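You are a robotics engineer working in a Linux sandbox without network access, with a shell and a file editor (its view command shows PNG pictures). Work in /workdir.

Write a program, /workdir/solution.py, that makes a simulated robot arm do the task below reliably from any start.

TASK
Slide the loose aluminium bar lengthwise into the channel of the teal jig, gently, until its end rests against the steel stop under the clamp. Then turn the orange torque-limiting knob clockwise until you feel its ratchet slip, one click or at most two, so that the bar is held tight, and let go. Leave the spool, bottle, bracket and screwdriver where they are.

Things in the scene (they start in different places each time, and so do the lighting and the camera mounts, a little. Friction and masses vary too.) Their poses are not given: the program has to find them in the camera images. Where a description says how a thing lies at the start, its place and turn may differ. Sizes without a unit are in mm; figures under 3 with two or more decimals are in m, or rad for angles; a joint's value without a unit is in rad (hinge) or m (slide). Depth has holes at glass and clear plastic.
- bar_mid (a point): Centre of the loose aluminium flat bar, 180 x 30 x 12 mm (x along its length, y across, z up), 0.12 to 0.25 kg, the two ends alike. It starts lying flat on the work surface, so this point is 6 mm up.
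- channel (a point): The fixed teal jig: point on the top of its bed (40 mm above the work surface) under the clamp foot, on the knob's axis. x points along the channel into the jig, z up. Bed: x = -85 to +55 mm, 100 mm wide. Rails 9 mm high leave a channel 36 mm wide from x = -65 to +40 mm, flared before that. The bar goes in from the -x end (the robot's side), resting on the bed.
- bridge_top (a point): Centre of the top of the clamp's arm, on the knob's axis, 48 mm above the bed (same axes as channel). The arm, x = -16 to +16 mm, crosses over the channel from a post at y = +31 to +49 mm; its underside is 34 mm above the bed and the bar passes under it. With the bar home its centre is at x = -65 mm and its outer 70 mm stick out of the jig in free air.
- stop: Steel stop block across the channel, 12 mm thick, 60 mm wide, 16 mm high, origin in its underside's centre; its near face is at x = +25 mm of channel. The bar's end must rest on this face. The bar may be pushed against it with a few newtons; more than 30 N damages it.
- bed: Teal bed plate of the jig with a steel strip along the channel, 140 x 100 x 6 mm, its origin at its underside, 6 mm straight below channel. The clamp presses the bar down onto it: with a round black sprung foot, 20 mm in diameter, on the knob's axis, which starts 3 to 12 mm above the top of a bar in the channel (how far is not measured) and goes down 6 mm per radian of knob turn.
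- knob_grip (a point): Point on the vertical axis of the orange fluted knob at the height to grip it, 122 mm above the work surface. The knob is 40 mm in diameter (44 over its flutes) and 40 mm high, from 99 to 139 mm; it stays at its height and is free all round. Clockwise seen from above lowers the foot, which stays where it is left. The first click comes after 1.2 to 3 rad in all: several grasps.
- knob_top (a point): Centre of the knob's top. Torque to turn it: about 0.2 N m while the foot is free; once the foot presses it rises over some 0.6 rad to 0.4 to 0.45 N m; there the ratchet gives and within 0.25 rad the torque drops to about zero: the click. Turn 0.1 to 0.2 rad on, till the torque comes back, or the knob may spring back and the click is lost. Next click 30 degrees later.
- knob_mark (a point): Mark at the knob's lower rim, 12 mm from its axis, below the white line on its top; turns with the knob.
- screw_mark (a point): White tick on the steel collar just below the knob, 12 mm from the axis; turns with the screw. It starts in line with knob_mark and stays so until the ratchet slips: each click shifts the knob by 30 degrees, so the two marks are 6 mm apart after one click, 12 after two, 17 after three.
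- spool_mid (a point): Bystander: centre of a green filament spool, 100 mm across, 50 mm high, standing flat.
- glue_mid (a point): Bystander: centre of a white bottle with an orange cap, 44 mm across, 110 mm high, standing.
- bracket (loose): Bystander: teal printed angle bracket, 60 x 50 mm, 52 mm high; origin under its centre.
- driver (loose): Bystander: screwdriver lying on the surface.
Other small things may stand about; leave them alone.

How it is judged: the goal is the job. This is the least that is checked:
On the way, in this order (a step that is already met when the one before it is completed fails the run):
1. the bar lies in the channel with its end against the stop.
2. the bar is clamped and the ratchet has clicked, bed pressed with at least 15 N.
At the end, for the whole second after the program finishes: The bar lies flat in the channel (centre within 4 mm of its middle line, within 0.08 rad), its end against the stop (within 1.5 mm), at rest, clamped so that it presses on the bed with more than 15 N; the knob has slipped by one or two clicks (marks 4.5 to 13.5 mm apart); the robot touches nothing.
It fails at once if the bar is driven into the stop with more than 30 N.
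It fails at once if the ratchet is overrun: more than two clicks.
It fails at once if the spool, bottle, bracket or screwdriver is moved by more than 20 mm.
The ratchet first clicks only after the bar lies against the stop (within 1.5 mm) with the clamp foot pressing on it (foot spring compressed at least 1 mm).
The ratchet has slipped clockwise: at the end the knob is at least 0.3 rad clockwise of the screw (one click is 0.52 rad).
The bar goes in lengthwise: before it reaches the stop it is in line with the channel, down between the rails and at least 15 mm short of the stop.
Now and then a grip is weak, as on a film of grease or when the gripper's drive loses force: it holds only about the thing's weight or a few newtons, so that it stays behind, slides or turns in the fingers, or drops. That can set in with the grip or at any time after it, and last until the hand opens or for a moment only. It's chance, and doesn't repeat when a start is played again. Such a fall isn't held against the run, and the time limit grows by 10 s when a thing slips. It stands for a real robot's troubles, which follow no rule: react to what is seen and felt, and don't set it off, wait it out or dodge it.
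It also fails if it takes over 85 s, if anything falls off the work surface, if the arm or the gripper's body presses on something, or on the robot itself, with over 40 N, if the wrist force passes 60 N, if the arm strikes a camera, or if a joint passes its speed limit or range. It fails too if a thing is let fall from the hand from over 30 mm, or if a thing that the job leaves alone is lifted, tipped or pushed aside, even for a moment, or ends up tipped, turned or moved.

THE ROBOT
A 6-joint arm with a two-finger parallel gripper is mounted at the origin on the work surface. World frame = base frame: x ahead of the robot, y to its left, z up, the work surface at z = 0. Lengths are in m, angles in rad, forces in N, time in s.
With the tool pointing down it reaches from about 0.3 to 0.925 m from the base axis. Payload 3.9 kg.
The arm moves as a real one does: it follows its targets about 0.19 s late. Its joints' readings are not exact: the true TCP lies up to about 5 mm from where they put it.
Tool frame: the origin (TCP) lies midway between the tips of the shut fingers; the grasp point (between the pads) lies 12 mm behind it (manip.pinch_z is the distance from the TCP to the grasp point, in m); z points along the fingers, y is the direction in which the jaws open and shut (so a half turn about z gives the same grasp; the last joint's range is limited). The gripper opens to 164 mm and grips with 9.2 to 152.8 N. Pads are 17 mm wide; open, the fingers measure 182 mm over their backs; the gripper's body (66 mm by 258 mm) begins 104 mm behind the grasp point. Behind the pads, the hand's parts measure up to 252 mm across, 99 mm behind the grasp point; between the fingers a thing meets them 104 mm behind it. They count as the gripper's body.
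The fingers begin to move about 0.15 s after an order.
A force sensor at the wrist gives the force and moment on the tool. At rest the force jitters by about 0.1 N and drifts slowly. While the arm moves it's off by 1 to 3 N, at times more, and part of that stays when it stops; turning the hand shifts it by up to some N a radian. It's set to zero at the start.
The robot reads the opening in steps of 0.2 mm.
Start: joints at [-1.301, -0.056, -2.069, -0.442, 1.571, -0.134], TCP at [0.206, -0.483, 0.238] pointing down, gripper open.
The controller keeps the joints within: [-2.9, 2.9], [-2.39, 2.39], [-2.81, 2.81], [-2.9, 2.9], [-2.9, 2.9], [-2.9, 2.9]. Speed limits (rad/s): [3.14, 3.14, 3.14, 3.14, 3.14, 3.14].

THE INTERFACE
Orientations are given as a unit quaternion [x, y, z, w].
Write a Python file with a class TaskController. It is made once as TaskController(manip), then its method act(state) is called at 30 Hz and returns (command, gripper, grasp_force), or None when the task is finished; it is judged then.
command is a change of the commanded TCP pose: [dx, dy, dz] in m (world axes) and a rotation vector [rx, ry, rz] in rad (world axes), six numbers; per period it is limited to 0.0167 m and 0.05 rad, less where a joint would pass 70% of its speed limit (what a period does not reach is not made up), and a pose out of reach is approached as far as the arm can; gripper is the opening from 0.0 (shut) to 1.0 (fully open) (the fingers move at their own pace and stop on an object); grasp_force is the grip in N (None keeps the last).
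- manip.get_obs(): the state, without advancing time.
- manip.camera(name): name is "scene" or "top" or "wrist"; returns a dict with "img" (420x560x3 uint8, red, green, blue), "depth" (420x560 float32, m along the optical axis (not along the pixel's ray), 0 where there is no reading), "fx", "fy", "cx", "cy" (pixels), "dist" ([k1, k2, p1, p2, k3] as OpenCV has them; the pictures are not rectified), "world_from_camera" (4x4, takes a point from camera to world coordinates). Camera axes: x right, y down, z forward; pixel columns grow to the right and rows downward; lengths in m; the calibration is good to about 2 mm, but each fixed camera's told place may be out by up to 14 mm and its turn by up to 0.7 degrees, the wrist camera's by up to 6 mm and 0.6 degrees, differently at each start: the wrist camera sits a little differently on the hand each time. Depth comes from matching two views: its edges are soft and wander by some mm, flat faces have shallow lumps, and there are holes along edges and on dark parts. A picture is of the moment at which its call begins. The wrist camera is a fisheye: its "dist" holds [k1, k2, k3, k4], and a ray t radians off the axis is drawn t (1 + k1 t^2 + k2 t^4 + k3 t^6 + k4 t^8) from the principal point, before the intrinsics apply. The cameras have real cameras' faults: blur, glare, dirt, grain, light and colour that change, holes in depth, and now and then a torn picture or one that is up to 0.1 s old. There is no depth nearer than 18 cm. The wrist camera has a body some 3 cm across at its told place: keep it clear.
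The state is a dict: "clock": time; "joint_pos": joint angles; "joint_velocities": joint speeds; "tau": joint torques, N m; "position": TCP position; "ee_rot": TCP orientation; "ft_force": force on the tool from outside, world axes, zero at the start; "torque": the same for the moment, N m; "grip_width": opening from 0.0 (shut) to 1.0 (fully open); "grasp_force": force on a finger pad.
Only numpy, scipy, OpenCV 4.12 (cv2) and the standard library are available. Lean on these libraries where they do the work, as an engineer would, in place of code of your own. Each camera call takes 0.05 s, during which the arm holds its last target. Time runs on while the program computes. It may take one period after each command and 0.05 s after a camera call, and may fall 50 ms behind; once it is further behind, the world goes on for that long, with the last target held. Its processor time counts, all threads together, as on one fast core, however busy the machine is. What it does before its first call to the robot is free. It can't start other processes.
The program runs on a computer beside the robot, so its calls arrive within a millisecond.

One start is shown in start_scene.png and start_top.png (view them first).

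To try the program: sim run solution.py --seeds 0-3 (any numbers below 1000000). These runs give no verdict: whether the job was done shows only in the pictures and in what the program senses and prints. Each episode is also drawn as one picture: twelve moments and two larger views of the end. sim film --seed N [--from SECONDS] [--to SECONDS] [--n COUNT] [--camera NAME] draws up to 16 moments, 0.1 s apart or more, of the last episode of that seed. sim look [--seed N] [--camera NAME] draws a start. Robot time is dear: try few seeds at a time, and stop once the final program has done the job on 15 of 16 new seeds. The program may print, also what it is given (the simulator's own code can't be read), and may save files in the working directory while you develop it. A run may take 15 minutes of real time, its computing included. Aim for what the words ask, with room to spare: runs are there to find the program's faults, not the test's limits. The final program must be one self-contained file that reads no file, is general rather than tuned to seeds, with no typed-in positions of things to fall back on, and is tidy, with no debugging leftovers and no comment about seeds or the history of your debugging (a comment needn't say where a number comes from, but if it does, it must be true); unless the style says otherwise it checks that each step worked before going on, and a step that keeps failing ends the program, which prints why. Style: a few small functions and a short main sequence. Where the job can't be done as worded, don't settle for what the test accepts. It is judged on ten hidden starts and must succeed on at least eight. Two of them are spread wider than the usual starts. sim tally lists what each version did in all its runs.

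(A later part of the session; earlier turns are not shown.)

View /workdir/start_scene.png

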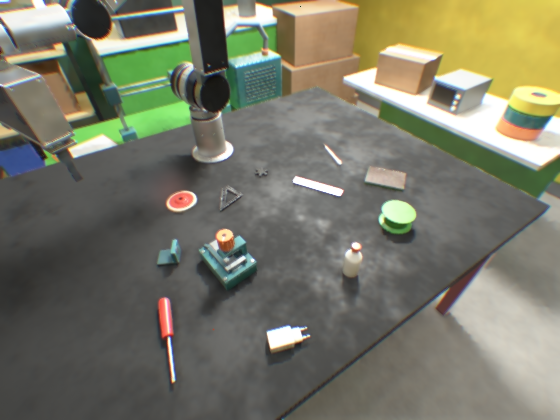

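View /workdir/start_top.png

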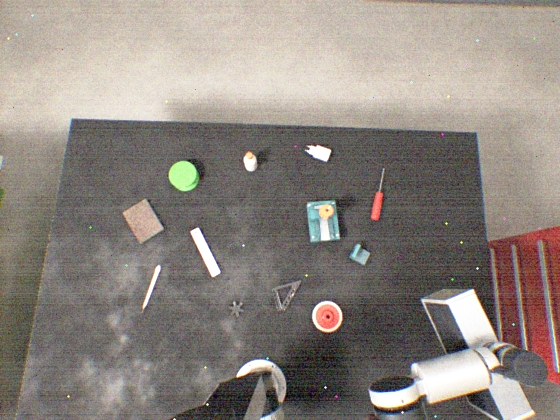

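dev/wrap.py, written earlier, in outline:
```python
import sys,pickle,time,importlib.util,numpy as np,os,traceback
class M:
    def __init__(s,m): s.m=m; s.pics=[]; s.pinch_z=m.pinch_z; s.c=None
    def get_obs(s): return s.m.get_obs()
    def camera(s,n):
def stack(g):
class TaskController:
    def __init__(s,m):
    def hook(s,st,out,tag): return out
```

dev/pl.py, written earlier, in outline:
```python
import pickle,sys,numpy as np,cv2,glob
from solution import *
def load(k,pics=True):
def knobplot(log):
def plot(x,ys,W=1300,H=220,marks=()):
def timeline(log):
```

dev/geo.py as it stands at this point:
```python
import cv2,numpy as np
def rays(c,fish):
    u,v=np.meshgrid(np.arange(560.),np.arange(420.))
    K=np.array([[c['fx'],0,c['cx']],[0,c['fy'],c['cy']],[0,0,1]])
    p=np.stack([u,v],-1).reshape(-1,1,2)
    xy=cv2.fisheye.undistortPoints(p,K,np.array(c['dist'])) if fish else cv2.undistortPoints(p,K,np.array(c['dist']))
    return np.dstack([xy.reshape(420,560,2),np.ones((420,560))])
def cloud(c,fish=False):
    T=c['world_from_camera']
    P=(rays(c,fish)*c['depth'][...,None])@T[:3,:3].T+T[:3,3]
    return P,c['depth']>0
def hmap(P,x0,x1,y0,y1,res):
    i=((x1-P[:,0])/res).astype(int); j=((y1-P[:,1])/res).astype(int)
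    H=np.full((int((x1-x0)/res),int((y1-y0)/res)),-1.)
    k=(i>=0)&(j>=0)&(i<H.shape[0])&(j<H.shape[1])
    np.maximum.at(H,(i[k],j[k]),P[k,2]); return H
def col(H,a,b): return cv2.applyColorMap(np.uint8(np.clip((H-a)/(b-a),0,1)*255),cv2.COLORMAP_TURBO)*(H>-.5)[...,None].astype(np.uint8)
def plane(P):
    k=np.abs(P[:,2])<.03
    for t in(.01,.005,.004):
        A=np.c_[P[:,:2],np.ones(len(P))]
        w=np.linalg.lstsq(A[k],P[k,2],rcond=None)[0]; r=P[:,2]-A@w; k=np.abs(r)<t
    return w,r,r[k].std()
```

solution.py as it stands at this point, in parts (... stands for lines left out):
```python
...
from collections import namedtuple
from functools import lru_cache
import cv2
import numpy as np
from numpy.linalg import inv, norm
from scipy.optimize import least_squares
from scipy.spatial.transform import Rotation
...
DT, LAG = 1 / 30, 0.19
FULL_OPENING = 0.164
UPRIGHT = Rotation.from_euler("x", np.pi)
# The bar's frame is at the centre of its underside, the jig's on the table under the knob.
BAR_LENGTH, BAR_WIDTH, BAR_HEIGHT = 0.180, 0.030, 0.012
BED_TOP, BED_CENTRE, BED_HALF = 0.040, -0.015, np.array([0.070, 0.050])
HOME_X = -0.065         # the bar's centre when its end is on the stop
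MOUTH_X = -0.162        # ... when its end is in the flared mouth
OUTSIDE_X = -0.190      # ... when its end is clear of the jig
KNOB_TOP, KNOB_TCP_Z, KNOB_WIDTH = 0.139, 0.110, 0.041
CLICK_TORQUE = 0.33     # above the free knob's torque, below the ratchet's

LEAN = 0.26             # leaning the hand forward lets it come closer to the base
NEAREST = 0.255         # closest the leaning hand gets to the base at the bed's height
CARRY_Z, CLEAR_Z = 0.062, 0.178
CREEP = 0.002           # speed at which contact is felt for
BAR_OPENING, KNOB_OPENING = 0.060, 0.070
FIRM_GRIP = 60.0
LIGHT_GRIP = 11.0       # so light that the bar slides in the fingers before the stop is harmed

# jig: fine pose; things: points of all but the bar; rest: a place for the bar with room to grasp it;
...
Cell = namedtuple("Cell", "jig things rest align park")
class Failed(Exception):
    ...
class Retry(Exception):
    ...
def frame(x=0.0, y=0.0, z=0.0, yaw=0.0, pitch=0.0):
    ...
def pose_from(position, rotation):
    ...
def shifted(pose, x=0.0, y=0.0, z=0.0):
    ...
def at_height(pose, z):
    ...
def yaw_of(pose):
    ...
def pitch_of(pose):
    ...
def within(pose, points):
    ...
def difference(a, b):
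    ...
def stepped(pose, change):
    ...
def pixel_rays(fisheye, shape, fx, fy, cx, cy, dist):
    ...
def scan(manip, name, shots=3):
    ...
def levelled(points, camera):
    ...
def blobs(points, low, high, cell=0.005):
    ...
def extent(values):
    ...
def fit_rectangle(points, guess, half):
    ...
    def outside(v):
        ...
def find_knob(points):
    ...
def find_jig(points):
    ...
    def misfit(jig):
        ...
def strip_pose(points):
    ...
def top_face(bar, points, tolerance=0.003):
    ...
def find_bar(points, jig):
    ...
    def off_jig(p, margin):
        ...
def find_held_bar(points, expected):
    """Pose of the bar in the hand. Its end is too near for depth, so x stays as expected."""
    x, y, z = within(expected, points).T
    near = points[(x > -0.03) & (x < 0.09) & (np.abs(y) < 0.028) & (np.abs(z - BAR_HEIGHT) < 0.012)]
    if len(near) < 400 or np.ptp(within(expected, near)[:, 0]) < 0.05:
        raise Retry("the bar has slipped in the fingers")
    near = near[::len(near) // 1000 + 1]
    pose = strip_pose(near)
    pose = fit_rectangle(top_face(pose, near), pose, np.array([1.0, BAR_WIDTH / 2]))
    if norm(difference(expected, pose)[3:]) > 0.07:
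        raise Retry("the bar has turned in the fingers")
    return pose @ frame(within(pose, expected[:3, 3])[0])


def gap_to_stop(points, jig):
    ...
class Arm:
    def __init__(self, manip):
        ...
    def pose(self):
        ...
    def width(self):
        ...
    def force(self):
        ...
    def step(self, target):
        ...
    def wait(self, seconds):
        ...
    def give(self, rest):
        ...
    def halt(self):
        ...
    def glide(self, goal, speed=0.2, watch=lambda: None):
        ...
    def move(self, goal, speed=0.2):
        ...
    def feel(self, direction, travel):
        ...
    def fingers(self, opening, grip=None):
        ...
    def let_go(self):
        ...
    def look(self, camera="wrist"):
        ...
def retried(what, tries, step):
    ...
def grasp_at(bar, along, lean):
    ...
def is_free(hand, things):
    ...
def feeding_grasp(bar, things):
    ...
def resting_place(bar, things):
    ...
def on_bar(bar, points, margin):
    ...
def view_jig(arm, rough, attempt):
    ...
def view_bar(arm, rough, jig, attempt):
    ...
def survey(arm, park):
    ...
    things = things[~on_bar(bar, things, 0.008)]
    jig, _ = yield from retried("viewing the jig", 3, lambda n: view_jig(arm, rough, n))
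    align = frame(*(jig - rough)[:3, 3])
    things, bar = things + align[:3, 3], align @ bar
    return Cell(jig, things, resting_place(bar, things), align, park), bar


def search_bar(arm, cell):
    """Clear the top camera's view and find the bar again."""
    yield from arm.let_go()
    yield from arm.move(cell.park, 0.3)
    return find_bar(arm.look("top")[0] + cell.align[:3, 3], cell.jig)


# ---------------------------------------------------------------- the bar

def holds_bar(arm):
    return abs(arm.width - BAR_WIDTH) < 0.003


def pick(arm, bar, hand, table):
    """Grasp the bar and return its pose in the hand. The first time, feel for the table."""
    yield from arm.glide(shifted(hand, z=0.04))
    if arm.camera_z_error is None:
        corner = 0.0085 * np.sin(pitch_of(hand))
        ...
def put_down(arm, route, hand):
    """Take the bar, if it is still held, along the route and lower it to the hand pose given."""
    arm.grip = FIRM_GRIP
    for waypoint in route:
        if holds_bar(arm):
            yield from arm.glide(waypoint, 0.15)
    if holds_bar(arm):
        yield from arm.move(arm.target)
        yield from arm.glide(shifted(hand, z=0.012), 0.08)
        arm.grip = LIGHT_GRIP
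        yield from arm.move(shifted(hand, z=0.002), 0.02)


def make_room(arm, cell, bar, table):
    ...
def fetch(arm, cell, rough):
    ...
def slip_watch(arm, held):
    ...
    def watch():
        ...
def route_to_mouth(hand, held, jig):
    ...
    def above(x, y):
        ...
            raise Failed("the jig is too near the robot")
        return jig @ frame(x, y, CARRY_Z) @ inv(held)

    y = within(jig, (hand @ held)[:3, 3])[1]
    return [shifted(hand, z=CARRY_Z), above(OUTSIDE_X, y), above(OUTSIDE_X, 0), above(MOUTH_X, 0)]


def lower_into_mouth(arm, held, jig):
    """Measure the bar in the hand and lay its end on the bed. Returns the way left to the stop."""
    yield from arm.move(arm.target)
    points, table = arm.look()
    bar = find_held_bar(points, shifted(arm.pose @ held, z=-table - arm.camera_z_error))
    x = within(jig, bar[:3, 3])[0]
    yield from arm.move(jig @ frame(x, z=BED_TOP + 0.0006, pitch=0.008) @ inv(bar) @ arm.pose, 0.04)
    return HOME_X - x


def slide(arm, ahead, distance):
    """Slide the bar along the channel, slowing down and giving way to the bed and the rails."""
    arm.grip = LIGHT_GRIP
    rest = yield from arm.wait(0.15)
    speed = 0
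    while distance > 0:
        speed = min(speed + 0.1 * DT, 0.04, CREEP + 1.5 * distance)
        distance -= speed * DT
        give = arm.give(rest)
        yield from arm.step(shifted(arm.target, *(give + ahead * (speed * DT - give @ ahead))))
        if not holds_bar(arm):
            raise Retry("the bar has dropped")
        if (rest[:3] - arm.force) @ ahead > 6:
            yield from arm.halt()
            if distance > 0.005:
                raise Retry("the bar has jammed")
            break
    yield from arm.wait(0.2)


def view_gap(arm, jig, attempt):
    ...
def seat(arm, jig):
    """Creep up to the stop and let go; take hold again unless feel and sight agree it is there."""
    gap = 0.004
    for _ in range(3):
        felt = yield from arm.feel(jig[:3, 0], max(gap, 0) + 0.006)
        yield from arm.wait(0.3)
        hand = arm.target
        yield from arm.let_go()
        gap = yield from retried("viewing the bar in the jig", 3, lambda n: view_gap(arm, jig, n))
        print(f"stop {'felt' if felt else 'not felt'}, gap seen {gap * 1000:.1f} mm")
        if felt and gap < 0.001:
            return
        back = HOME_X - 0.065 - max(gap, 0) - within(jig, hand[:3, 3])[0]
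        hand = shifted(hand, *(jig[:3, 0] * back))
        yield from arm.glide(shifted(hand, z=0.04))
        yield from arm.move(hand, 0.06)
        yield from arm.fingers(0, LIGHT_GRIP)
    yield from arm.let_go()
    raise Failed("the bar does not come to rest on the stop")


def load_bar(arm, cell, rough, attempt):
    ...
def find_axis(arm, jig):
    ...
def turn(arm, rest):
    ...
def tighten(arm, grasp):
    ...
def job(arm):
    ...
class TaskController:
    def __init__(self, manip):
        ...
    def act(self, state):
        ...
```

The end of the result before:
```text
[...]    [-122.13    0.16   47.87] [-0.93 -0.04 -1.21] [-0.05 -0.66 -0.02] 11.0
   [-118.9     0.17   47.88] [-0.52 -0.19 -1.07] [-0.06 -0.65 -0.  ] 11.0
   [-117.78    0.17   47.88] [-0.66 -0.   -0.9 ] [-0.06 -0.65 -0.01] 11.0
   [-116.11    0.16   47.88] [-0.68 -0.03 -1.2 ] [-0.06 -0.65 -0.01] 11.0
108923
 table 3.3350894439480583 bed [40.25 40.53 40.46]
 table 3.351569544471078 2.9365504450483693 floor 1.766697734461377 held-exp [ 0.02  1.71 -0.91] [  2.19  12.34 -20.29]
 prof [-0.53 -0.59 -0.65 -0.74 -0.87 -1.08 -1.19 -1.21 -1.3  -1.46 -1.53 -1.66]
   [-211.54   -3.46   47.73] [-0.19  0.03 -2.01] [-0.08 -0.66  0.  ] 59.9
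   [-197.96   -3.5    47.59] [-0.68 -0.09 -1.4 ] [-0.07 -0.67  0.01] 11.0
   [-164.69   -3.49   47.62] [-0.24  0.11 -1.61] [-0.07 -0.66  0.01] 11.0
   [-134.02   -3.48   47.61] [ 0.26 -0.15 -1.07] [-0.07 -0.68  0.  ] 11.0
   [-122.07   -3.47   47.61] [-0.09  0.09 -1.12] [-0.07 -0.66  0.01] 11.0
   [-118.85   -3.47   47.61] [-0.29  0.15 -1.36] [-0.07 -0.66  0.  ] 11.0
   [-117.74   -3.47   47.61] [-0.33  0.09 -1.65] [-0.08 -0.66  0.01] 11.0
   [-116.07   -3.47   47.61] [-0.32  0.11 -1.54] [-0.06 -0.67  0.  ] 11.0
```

```bash
cd /workdir; cat > dev/w2.py <<'E'
import sys; sys.path.insert(0,'/workdir/dev')
import wrap, numpy as np
from wrap import S
class TaskController(wrap.TaskController):
    last=0
    def hook(s,st,out,tag):
        if ('slide' in tag or 'seat' in tag) and st['clock']>s.last+.7:
            s.last=st['clock']; a=s.c.arm
            if not hasattr(s,'j'): s.j=s.c.steps.gi_frame.f_locals['cell'].jig
            P,t=S.levelled(*S.scan(s.m,'wrist',1)); x,y,z=S.within(s.j,P).T; x0=S.within(s.j,st['position'])[0]
            prof=[np.median(z[(abs(x-x0-d)<.005)&(abs(y)<.01)&(abs(z-.052)<.008)])*1e3-52 for d in (.01,.03,.05,.07,.09)]
            print('%.1f x %.0f z %.2f table %.2f'%(st['clock'],x0*1e3,st['position'][2]*1e3,t*1e3),np.round(prof,1),st['ft_force'].round(1),round(st['grip_width']*164,1))
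        if 'let_go' in tag: return None
        return out
E
sim run dev/w2.py --seeds 5 2>&1 | grep -v -i -e warn -e ret\ =  -e 'return _m'
```

```text
seed 5: ran (23.65 s, 0.08 s of it while the program computed)
  peaks (forces smoothed over 0.04 s; joint_speed as a share of its limit): {'wrist_N': 5.61, 'joint_speed': 0.43}
  printed:
    /workdir/data/r_1799219251982.pkl
    14.7 x -212 z 47.91 table -1.46 [1.6 1.4 1.2 1.2 1.1] [ 0.  -0.3 -2.3] 29.1
    15.4 x -205 z 47.65 table -1.48 [1.3 1.2 0.9 0.8 0.7] [-0.  -0.5 -1.9] 29.8
    16.1 x -178 z 47.78 table -1.43 [1.5 1.1 0.9 0.8 0.8] [ 0.1 -0.7 -1.6] 29.8
    16.9 x -151 z 47.78 table -1.28 [1.4 1.1 0.9 0.7 0.5] [-0.3 -0.4 -1.8] 29.8
    17.6 x -130 z 47.78 table -1.24 [1.3 1.  0.9 0.7 0.6] [-0.3 -0.6 -1.6] 29.8
    18.3 x -122 z 47.78 table -1.23 [1.1 1.1 0.9 0.7 0.4] [-0.3 -0.4 -1.7] 29.8
    19.0 x -119 z 47.78 table -1.23 [1.3 1.1 0.9 0.7 nan] [-0.1 -0.3 -1.6] 29.8
    19.7 x -118 z 47.78 table -1.22 [1.3 1.1 0.9 0.7 nan] [ 0.  -0.2 -1.4] 29.8
    20.4 x -117 z 47.78 table -1.21 [1.4 1.1 0.9 0.7 nan] [-0.1 -0.4 -1.6] 29.8
    21.1 x -116 z 47.78 table -1.19 [1.2 1.1 1.  0.8 nan] [ 0.2 -0.7 -1.3] 29.8
    21.9 x -115 z 47.66 table -1.20 [1.  0.9 0.7 0.5 nan] [-1.1 -0.3 -1.6] 29.8
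seed 5 drawn, picture: /workdir/pics/film_51_5.png
1 run
```

```bash
cd /workdir/dev; python3 -c "
from pl import *
ims=[]
for k,a,b in (('108925',14,19),('794052',14.4,19.4),('108932',15,20)):
    l,p=load(k,False);l=[x for x in l if a<x['clock']<b];A=lambda k:np.array([x[k] for x in l]);t=A('clock')
    ims+=[plot(t,{'my':A('torque')[:,1]},H=200),plot(t,{'fz':A('ft_force')[:,2],'fx':A('ft_force')[:,0],'w-30':A('grip_width')*164-30,'g/30':A('grasp_force')/30},H=200)]
cv2.imwrite('../pics/p.png',np.vstack(ims))"
```

View /workdir/pics/p.png

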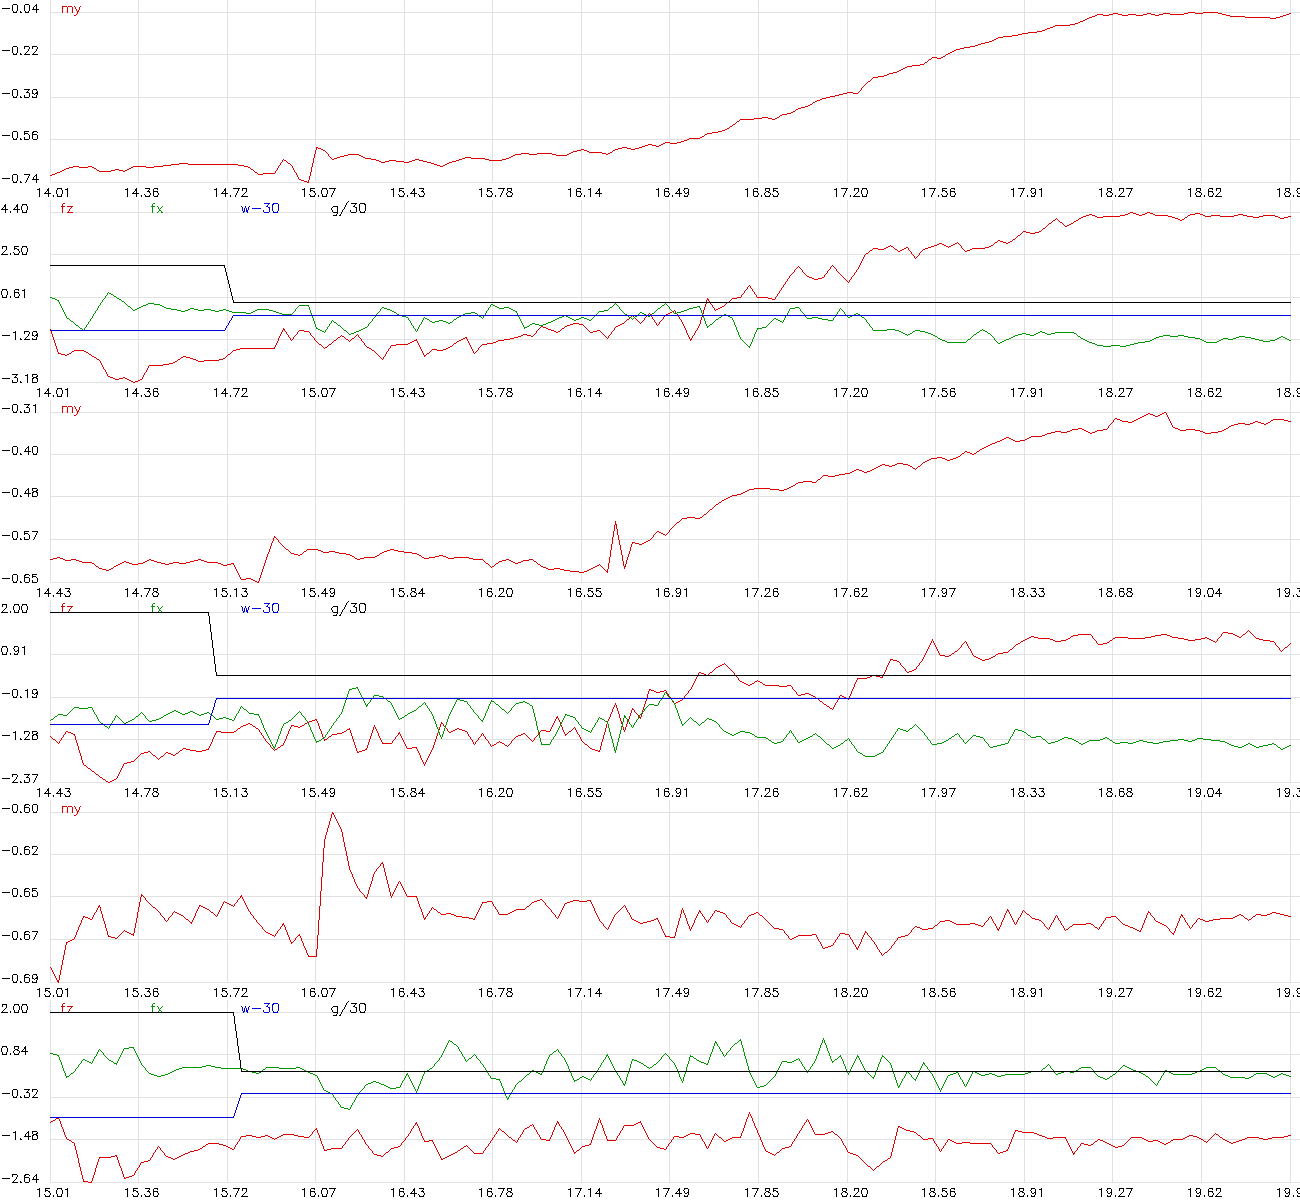

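```bash
cd /workdir; sed -i 's/^CLICK_TORQUE = 0.33/CLICK_TORQUE = 0.36/' solution.py; sim run dev/wrap.py --seeds 8-15 | grep -v drawn
```

```text
seed 8: ran (41.1 s, 0.1 s of it while the program computed)
  peaks (forces smoothed over 0.04 s; joint_speed as a share of its limit): {'wrist_N': 10.25, 'joint_speed': 0.5}
  printed:
    /workdir/data/r_1799219314961.pkl
    24.2 stop felt, gap seen -1.7 mm
    38.4 turning the knob: click
seed 9: ran (75.1 s, 0.17 s of it while the program computed)
  peaks (forces smoothed over 0.04 s; joint_speed as a share of its limit): {'wrist_N': 12.01, 'joint_speed': 0.41}
  printed:
    /workdir/data/r_1799219314952.pkl
    15.6 loading the bar: the bar has slipped in the fingers
    36.5 loading the bar: the bar has turned in the fingers
    60.7 stop felt, gap seen -1.9 mm
    72.3 turning the knob: click
seed 10: ran (38.67 s, 0.1 s of it while the program computed)
  peaks (forces smoothed over 0.04 s; joint_speed as a share of its limit): {'wrist_N': 10.28, 'joint_speed': 0.4}
  printed:
    /workdir/data/r_1799219315018.pkl
    23.3 stop felt, gap seen -1.4 mm
    36.0 turning the knob: click
seed 11: ran (41.35 s, 0.12 s of it while the program computed)
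  peaks (forces smoothed over 0.04 s; joint_speed as a share of its limit): {'wrist_N': 11.5, 'joint_speed': 0.4}
  printed:
    /workdir/data/r_1799219314916.pkl
    25.5 stop felt, gap seen -0.7 mm
    38.6 turning the knob: click
seed 12: ran (41.51 s, 0.14 s of it while the program computed)
  peaks (forces smoothed over 0.04 s; joint_speed as a share of its limit): {'wrist_N': 11.79, 'joint_speed': 0.41}
  printed:
    /workdir/data/r_1799219358901.pkl
    24.7 stop felt, gap seen -2.9 mm
    38.8 turning the knob: click
seed 13: ran (40.2 s, 0.1 s of it while the program computed)
  peaks (forces smoothed over 0.04 s; joint_speed as a share of its limit): {'wrist_N': 12.11, 'joint_speed': 0.4}
  printed:
    /workdir/data/r_1799219360083.pkl
    25.6 stop felt, gap seen -1.3 mm
    37.5 turning the knob: click
seed 14: ran (41.54 s, 0.11 s of it while the program computed)
  peaks (forces smoothed over 0.04 s; joint_speed as a share of its limit): {'wrist_N': 11.01, 'joint_speed': 0.4}
  printed:
    /workdir/data/r_1799219362294.pkl
    26.5 stop felt, gap seen -2.0 mm
    38.8 turning the knob: click
seed 15: ran (38.76 s, 0.07 s of it while the program computed)
  peaks (forces smoothed over 0.04 s; joint_speed as a share of its limit): {'wrist_N': 10.43, 'joint_speed': 0.41}
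  printed:
    /workdir/data/r_1799219402850.pkl
    24.2 stop felt, gap seen 1.0 mm
    36.1 turning the knob: click
8 run
```

```bash
cd /workdir; sim film --seed 9 --from 10 --to 40 --n 16; cd dev; python3 pl.py 314952 | cut -c1-150
```

View /workdir/pics/p.png

```text
picture: /workdir/pics/part_1_9.png
0.00 survey/move [ 206.16 -482.39  238.02] [0. 0. 0.] w163.9 g0 q3 -2.07
0.77 survey/view_jig/move [ 206.16 -482.39  238.06] [ 0.   -0.08 -0.08] w78.6 g0 q3 -2.07
3.16 load_bar/fetch/view_bar/move [459.98 -58.67 178.52] [-0.13  0.32 -0.42] w60.0 g0 q3 -2.05
4.64 load_bar/fetch/pick [457.43 201.92 160.49] [-0.14  0.25 -0.08] w60.0 g0 q3 -1.98
5.36 load_bar/fetch/pick/move [457.06 204.96  73.33] [ 1.35  0.59 -2.12] w60.0 g0 q3 -2.11
6.53 load_bar/fetch/pick/feel [454.96 205.19   8.81] [-0.11  0.11 -0.46] w60.0 g0 q3 -2.17
9.16 load_bar/fetch/pick/move [454.92 205.26   4.1 ] [-1.29  0.1   2.84] w60.0 g2 q3 -2.18
9.93 load_bar/fetch/pick/fingers [454.59 205.16   6.2 ] [-0.32  0.21 -0.  ] w60.0 g0 q3 -2.17
10.43 load_bar [454.78 205.25   6.37] [-0.39  0.39 -0.23] w29.1 g60 q3 -2.17
12.09 load_bar/put_down [304.83 202.09  66.75] [-2.09  0.68 -2.93] w29.1 g60 q3 -2.48
13.26 load_bar/put_down/move [441.05 205.52  68.37] [ 1.74 -1.39 -2.43] w29.1 g60 q3 -2.15
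14.03 load_bar/put_down [454.83 205.19  68.4 ] [-0.39  0.09 -2.7 ] w29.1 g60 q3 -2.12
14.62 load_bar/put_down/move [455.14 205.22  29.68] [-1.96 -0.86 -0.41] w29.1 g60 q3 -2.15
15.59 load_bar/search_bar/let_go/fingers [454.93 205.11   8.47] [-1.15 -0.28 -0.87] w29.8 g11 q3 -2.17
16.19 load_bar/search_bar/let_go [455.03 205.14   8.48] [-0.16  0.25 -0.19] w60.0 g0 q3 -2.17
17.02 load_bar/search_bar/move [455.62 205.33 155.09] [-0.04 -0.7   1.07] w60.0 g0 q3 -1.99
19.93 load_bar/fetch/view_bar/move [ 206.41 -482.49  238.47] [-0.08 -0.3  -0.31] w60.0 g0 q3 -2.07
22.98 load_bar/fetch/pick [458.42 200.06 160.53] [-0.46  0.29 -0.49] w60.0 g0 q3 -1.98
23.69 load_bar/fetch/pick/move [458.72 204.4   73.24] [ 0.49  1.89 -2.44] w60.0 g0 q3 -2.10
24.89 load_bar/fetch/pick/fingers [457.24 205.27   6.5 ] [-0.23  0.23 -0.04] w60.0 g0 q3 -2.17
25.39 load_bar [457.12 205.33   6.36] [-0.44  0.34  0.39] w29.1 g60 q3 -2.17
29.64 load_bar/lower_into_mouth/move [345.23 -79.4   66.73] [ 0.76 -0.28 -2.07] w29.1 g60 q3 -2.51
30.41 load_bar/put_down [355.5  -77.53  66.49] [-0.34  0.13 -2.51] w29.1 g60 q3 -2.49
34.16 load_bar/put_down/move [444.18 205.73  68.34] [ 0.78  0.   -1.78] w29.1 g60 q3 -2.14
34.92 load_bar/put_down [457.12 205.26  68.35] [-0.26  0.26 -2.68] w29.1 g60 q3 -2.11
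35.52 load_bar/put_down/move [457.33 205.31  29.53] [-0.4   0.09 -4.2 ] w29.1 g60 q3 -2.15
36.46 load_bar/search_bar/let_go/fingers [457.22 205.23   8.43] [-1.25 -0.26 -0.81] w29.8 g11 q3 -2.17
37.06 load_bar/search_bar/let_go [457.3  205.26   8.44] [-0.38  0.36 -0.19] w60.0 g0 q3 -2.17
37.89 load_bar/search_bar/move [457.89 205.45 155.11] [-1.15  0.9   2.57] w60.0 g0 q3 -1.99
40.79 load_bar/fetch/view_bar/move [ 206.39 -482.5   238.47] [-0.08 -0.05 -0.45] w60.0 g0 q3 -2.07
43.84 load_bar/fetch/pick [459.47 200.37 160.53] [-0.43  0.18 -0.3 ] w60.0 g0 q3 -1.98
44.56 load_bar/fetch/pick/move [458.84 203.23  73.21] [-0.75 -0.58 -0.91] w60.0 g0 q3 -2.10
45.76 load_bar/fetch/pick/fingers [457.05 203.61   6.51] [-0.27  0.11 -0.13] w60.0 g0 q3 -2.17
46.26 load_bar [456.92 203.71   6.38] [-0.53  0.18  0.51] w29.1 g60 q3 -2.17
50.42 load_bar/lower_into_mouth/move [340.14 -79.92  66.6 ] [ 0.08  0.27 -2.19] w29.1 g60 q3 -2.53
52.33 load_bar/slide [355.49 -76.78  47.82] [-0.21 -0.05 -2.49] w29.1 g60 q3 -2.53
56.49 load_bar/seat/feel [447.59 -65.06  47.7 ] [-0.4  -0.01 -2.15] w29.8 g11 q3 -2.29
58.39 load_bar/seat [450.36 -64.63  47.46] [-3.49 -0.65 -1.79] w29.8 g11 q3 -2.28
58.69 load_bar/seat/let_go/fingers [450.36 -64.62  47.42] [-3.7  -0.52 -1.76] w29.8 g11 q3 -2.28
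59.29 load_bar/seat/let_go [451.31 -64.65  47.89] [-0.4  -0.03 -0.33] w60.0 g0 q3 -2.28
59.92 load_bar/seat/view_gap/view_jig/move [453.   -65.07 151.33] [1.18 0.28 1.35] w60.0 g0 q3 -2.13
60.69 find_axis/move [451.72 -65.25 178.49] [-0.39  0.08 -0.31] w60.0 g0 q3 -2.07
64.89 tighten/fingers [571.71 -74.98 178.4 ] [-0.57  0.01 -0.09] w60.0 g0 q3 -2.05
65.54 tighten [571.76 -75.08 178.47] [-0.54 -0.   -0.11] w70.1 g0 q3 -2.05
65.84 tighten/move [569.24 -64.31 178.28] [-0.74  0.11 -1.54] w70.1 g0 q3 -2.06
67.14 tighten [565.84 -49.83 110.72] [-0.77  0.05 -0.44] w70.1 g0 q3 -2.17
67.34 tighten/fingers [565.78 -49.82 110.56] [-0.64  0.16 -0.29] w70.1 g0 q3 -2.17
67.84 tighten/turn [565.63 -49.87 110.41] [-5.81  0.78  5.92] w39.9 g11 q3 -2.17
72.04 tighten [564.89 -49.46 110.52] [ 0.94  0.95 -3.81] w39.4 g60 q3 -2.17
72.34 tighten/fingers [564.89 -49.43 110.54] [ 0.18  1.1  -5.9 ] w39.4 g60 q3 -2.17
72.94 tighten/move [565.23 -50.05 111.34] [-0.31 -0.04 -0.48] w69.9 g0 q3 -2.17
73.74  [565.01 -49.73 177.72] [-0.6   0.34 -0.58] w70.1 g0 q3 -2.08
```

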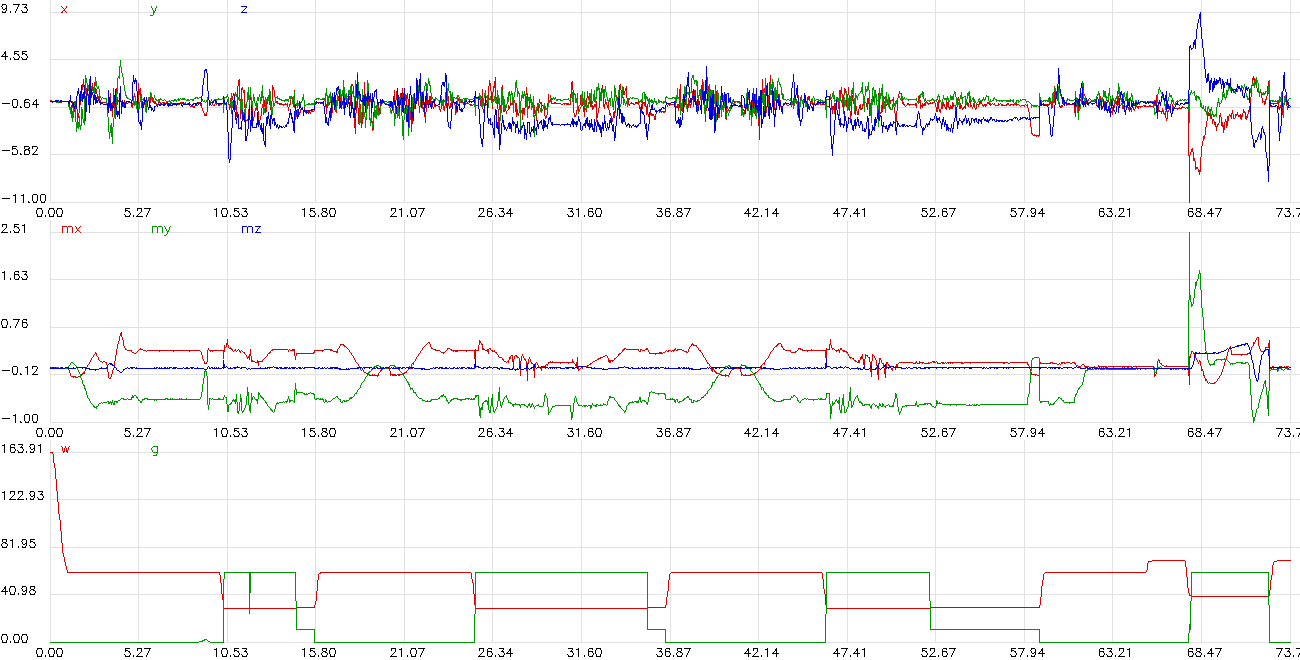

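```bash
cd /workdir/dev; cat > t5.py <<'E'
from pl import *
from geo import col
log,pics=load(sys.argv[1]);a,b=map(float,sys.argv[2:4])
class M:
    def __init__(s,p): s.p=list(p)
    def camera(s,n): return s.p.pop(0)[2]
ims=[]
for i,(n,st,c) in enumerate(pics):
    if n=='wrist' and a<st['clock']<b:
        P,cam=scan(M(pics[i:]),'wrist',1)
        H=cam@inv(inv(pose_from(pics[8][1]['position'],Rotation.from_quat(pics[8][1]['ee_rot'])*UPRIGHT))@pics[8][2]['world_from_camera'])@frame(pitch=-LEAN)
        x,y,z=within(H,P).T
        print(round(st['clock'],1),np.array([np.median(np.r_[z[(abs(x-d)<.005)&(abs(y)<.01)&(abs(z)<.04)],0])*1e3 for d in np.arange(.01,.12,.02)]))
        ims.append(np.vstack([c['img'][60:250,220:340,::-1],col(np.where(c['depth']>0,c['depth'],-1),.17,.3)[60:250,220:340]]))
cv2.imwrite('../pics/p.png',cv2.resize(np.hstack(ims[-12:]),None,fx=1.3,fy=1.3))
E
python3 t5.py 314952 10 13;  python3 t5.py 314952 25 31
```

View /workdir/pics/p.png

```text
10.4 [8.35 8.68 8.86 9.06 9.26 9.63]
10.8 [8.33 8.17 7.9  7.89 7.76 7.56]
11.3 [8.27 8.23 8.13 7.84 7.75 7.71]
11.7 [8.16 8.13 7.98 7.85 7.8  7.66]
12.1 [  5.64   1.17  -3.21  -7.69 -12.07 -16.46]
12.1 [  5.54   1.26  -3.28  -7.74 -12.21 -16.51]
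25.4 [8.33 8.78 8.99 8.99 9.35 9.51]
25.8 [ 7.27  5.79  4.13  2.4   0.77 -0.82]
26.2 [ 7.26  5.67  4.1   2.43  0.98 -0.9 ]
26.6 [ 7.18  5.64  4.08  2.43  0.95 -0.79]
27.1 [ 7.24  5.54  4.13  2.37  0.74 -0.73]
27.5 [ 7.22  5.56  4.02  2.43  0.9  -0.6 ]
27.9 [ 7.06  5.75  4.01  2.44  1.07 -0.65]
28.3 [ 7.26  5.76  4.07  2.46  0.91 -0.61]
28.7 [ 7.39  5.75  4.14  2.49  0.99 -0.66]
29.1 [ 7.46  5.72  4.13  2.34  0.79 -0.76]
29.6 [ 7.28  5.7   4.13  2.43  1.01 -0.68]
30.4 [ 7.18  5.76  4.06  2.54  0.97 -0.73]
30.4 [ 7.16  5.65  4.16  2.66  0.82 -0.74]
30.4 [ 7.07  5.72  4.08  2.37  0.9  -0.67]
```

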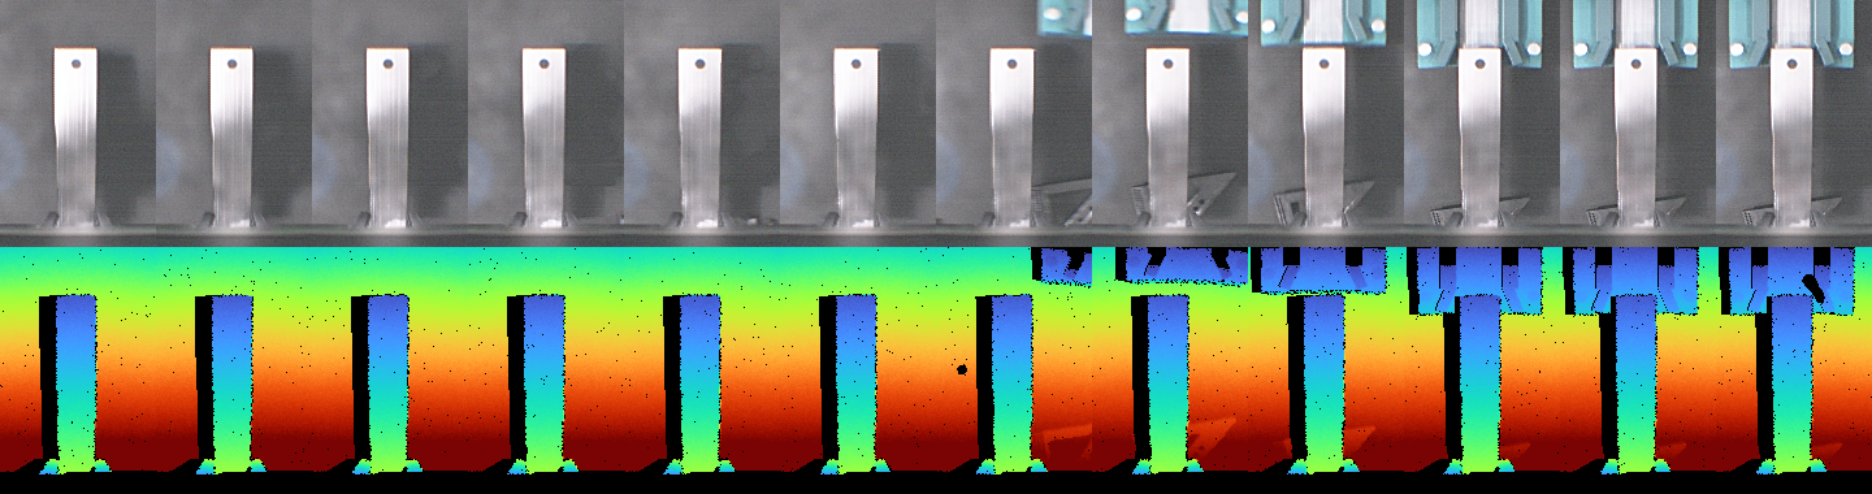

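```bash
cd /workdir; python3 - <<'E'
s=open('solution.py').read()
def rep(a,b):
    global s
    assert s.count(a)==1,a
    s=s.replace(a,b)
rep("CARRY_Z, CLEAR_Z = 0.062","CARRY_Z, CLEAR_Z = 0.068")
rep("[3:]) > 0.07:","[3:]) > 0.15:")
a=s.index("def lower_into_mouth");b=s.index("def slide(")
s=s[:a]+'''def lower_into_mouth(arm, held, jig):
    """Measure the bar in the hand and lay its end on the bed. Returns the way left to the stop.

    The gripped end stays just above the bed; a drooping bar levels itself in the light grip.
    """
    yield from arm.move(arm.target)
    points, table = arm.look()
    seen = find_held_bar(points, shifted(arm.pose @ held, z=-table - arm.camera_z_error))
    grasp_x = inv(held)[0, 3]
    bar = frame(*(seen @ frame(grasp_x))[:3, 3], yaw_of(seen)) @ frame(-grasp_x)
    x = within(jig, bar[:3, 3])[0]
    arm.grip = LIGHT_GRIP
    yield from arm.move(jig @ frame(x, z=BED_TOP + 0.0012) @ inv(bar) @ arm.pose, 0.035)
    return HOME_X - x


'''+s[b:]
rep('''    arm.grip = LIGHT_GRIP
    rest = yield from arm.wait(0.15)
    speed = 0''','''    rest = yield from arm.wait(0.15)
    speed = 0''')
rep("felt and gap < 0.001","felt and gap < 0.003")
a=s.index("def search_bar");b=s.index("# ---------------------------------------------------------------- the bar")
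s=s[:a]+'''def search_bar(arm, cell):
    """Find the bar again: under the hand, or else with the top camera's view cleared."""
    yield from arm.let_go()
    yield from arm.wait(0.45)
    points, _ = arm.look()
    try:
        return find_bar(points[norm(within(arm.pose, points)[:, :2], axis=1) < 0.25], cell.jig)
    except Retry:
        yield from arm.move(cell.park, 0.3)
        return find_bar(arm.look("top")[0] + cell.align[:3, 3], cell.jig)


'''+s[b:]
open('solution.py','w').write(s)
E
cat > dev/inj.py <<'E'
import sys; sys.path.insert(0,'/workdir/dev')
import wrap, numpy as np
from wrap import S
class Base(wrap.TaskController):
    t0=None; t1=None; done=False
    def chan(s,st): return S.within(s.c.steps.gi_frame.f_locals['cell'].jig,st['position'])
    def hook(s,st,out,tag):
        if s.t0 is None and len(tag) and tag[0]!='survey' and s.bar(st,tag): s.t0=st['clock']; print('inject drop',s.t0)
        if s.t0 and st['clock']<s.t0+.4: return out[0],.3,out[2]
        if s.t1 is None and 'turn' in tag and s.knob(st): s.t1=st['clock']; print('inject knob slip',s.t1)
        if s.t1 and not s.done:
            if 'turn' not in tag or st['clock']>s.t1+s.dur: s.done=True
            else: return out[0],.26,out[2]
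        return out
E
mk(){ cat > dev/i$1.py <<E
import sys; sys.path.insert(0,'/workdir/dev')
from inj import *
class TaskController(Base):
    dur=$4
    def bar(s,st,tag): return $2
    def knob(s,st): return $3
E
}
mk A "tag[:2]==['load_bar','glide'] and abs(s.chan(st)[1])<.12 and s.chan(st)[0]<-.2" "st['torque'][2]>.39" 9
mk B "'slide' in tag and s.chan(st)[0]>-.20" "st['torque'][2]>.39" .25
mk C "'slide' in tag and s.chan(st)[0]>-.155" "st['torque'][2]<-.1" 9
mk D "'slide' in tag and s.chan(st)[0]>-.128" "st['torque'][2]>.2" 9
for x in A:16 B:17 C:18 D:19; do sim run dev/i${x%:*}.py --seeds ${x#*:} & done; wait
```

```text
seed 19: ran (31.16 s, 0.23 s of it while the program computed)
  peaks (forces smoothed over 0.04 s; joint_speed as a share of its limit): {'wrist_N': 4.49, 'joint_speed': 0.36}
  printed:
    /workdir/data/r_1799219497558.pkl
    inject drop 18.4
    18.6 loading the bar: the bar has dropped
    22.9 loading the bar: the bar is not in view
    25.1 loading the bar: the bar is not in view
    27.4 loading the bar: the bar is not in view
    29.6 loading the bar: the bar is not in view
    29.6 Giving up: loading the bar failed 5 times
seed 18: ran (31.27 s, 0.23 s of it while the program computed)
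  peaks (forces smoothed over 0.04 s; joint_speed as a share of its limit): {'wrist_N': 5.0, 'joint_speed': 0.33}
  printed:
    /workdir/data/r_1799219497594.pkl
    inject drop 18.9167
    19.1 loading the bar: the bar has dropped
    23.0 loading the bar: the bar is not in view
    25.2 loading the bar: the bar is not in view
    27.5 loading the bar: the bar is not in view
    29.8 loading the bar: the bar is not in view
    29.8 Giving up: loading the bar failed 5 times
seed 19 drawn, picture: /workdir/pics/film_60_19.png
1 run
seed 18 drawn, picture: /workdir/pics/film_61_18.png
1 run
seed 16: ran (54.1 s, 0.08 s of it while the program computed)
  peaks (forces smoothed over 0.04 s; joint_speed as a share of its limit): {'wrist_N': 18.85, 'joint_speed': 0.41}
  printed:
    /workdir/data/r_1799219497595.pkl
    inject drop 13.25
    13.5 loading the bar: the bar has dropped
    30.0 stop felt, gap seen -1.0 mm
    inject knob slip 41.9
    43.7 turning the knob: doubt
    51.4 turning the knob: click
seed 16 drawn, picture: /workdir/pics/film_62_16.png
1 run
seed 17: ran (45.52 s, 0.17 s of it while the program computed)
  peaks (forces smoothed over 0.04 s; joint_speed as a share of its limit): {'wrist_N': 4.56, 'joint_speed': 0.35}
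  printed:
    /workdir/data/r_1799219497648.pkl
    inject drop 18.2
    18.4 loading the bar: the bar has dropped
    24.2 viewing the bar: the bar is not in view
    25.1 viewing the bar: the bar is not in view
    26.1 viewing the bar: the bar is not in view
    26.1 loading the bar: viewing the bar failed 3 times
    31.5 viewing the bar: the bar is not in view
    32.4 viewing the bar: the bar is not in view
    33.3 viewing the bar: the bar is not in view
    33.3 loading the bar: viewing the bar failed 3 times
    38.8 viewing the bar: the bar is not in view
    39.7 viewing the bar: the bar is not in view
    40.6 viewing the bar: the bar is not in view
    40.6 loading the bar: viewing the bar failed 3 times
    44.0 loading the bar: the bar is not in view
    44.0 Giving up: loading the bar failed 5 times
seed 17 drawn, picture: /workdir/pics/film_63_17.png
1 run
```

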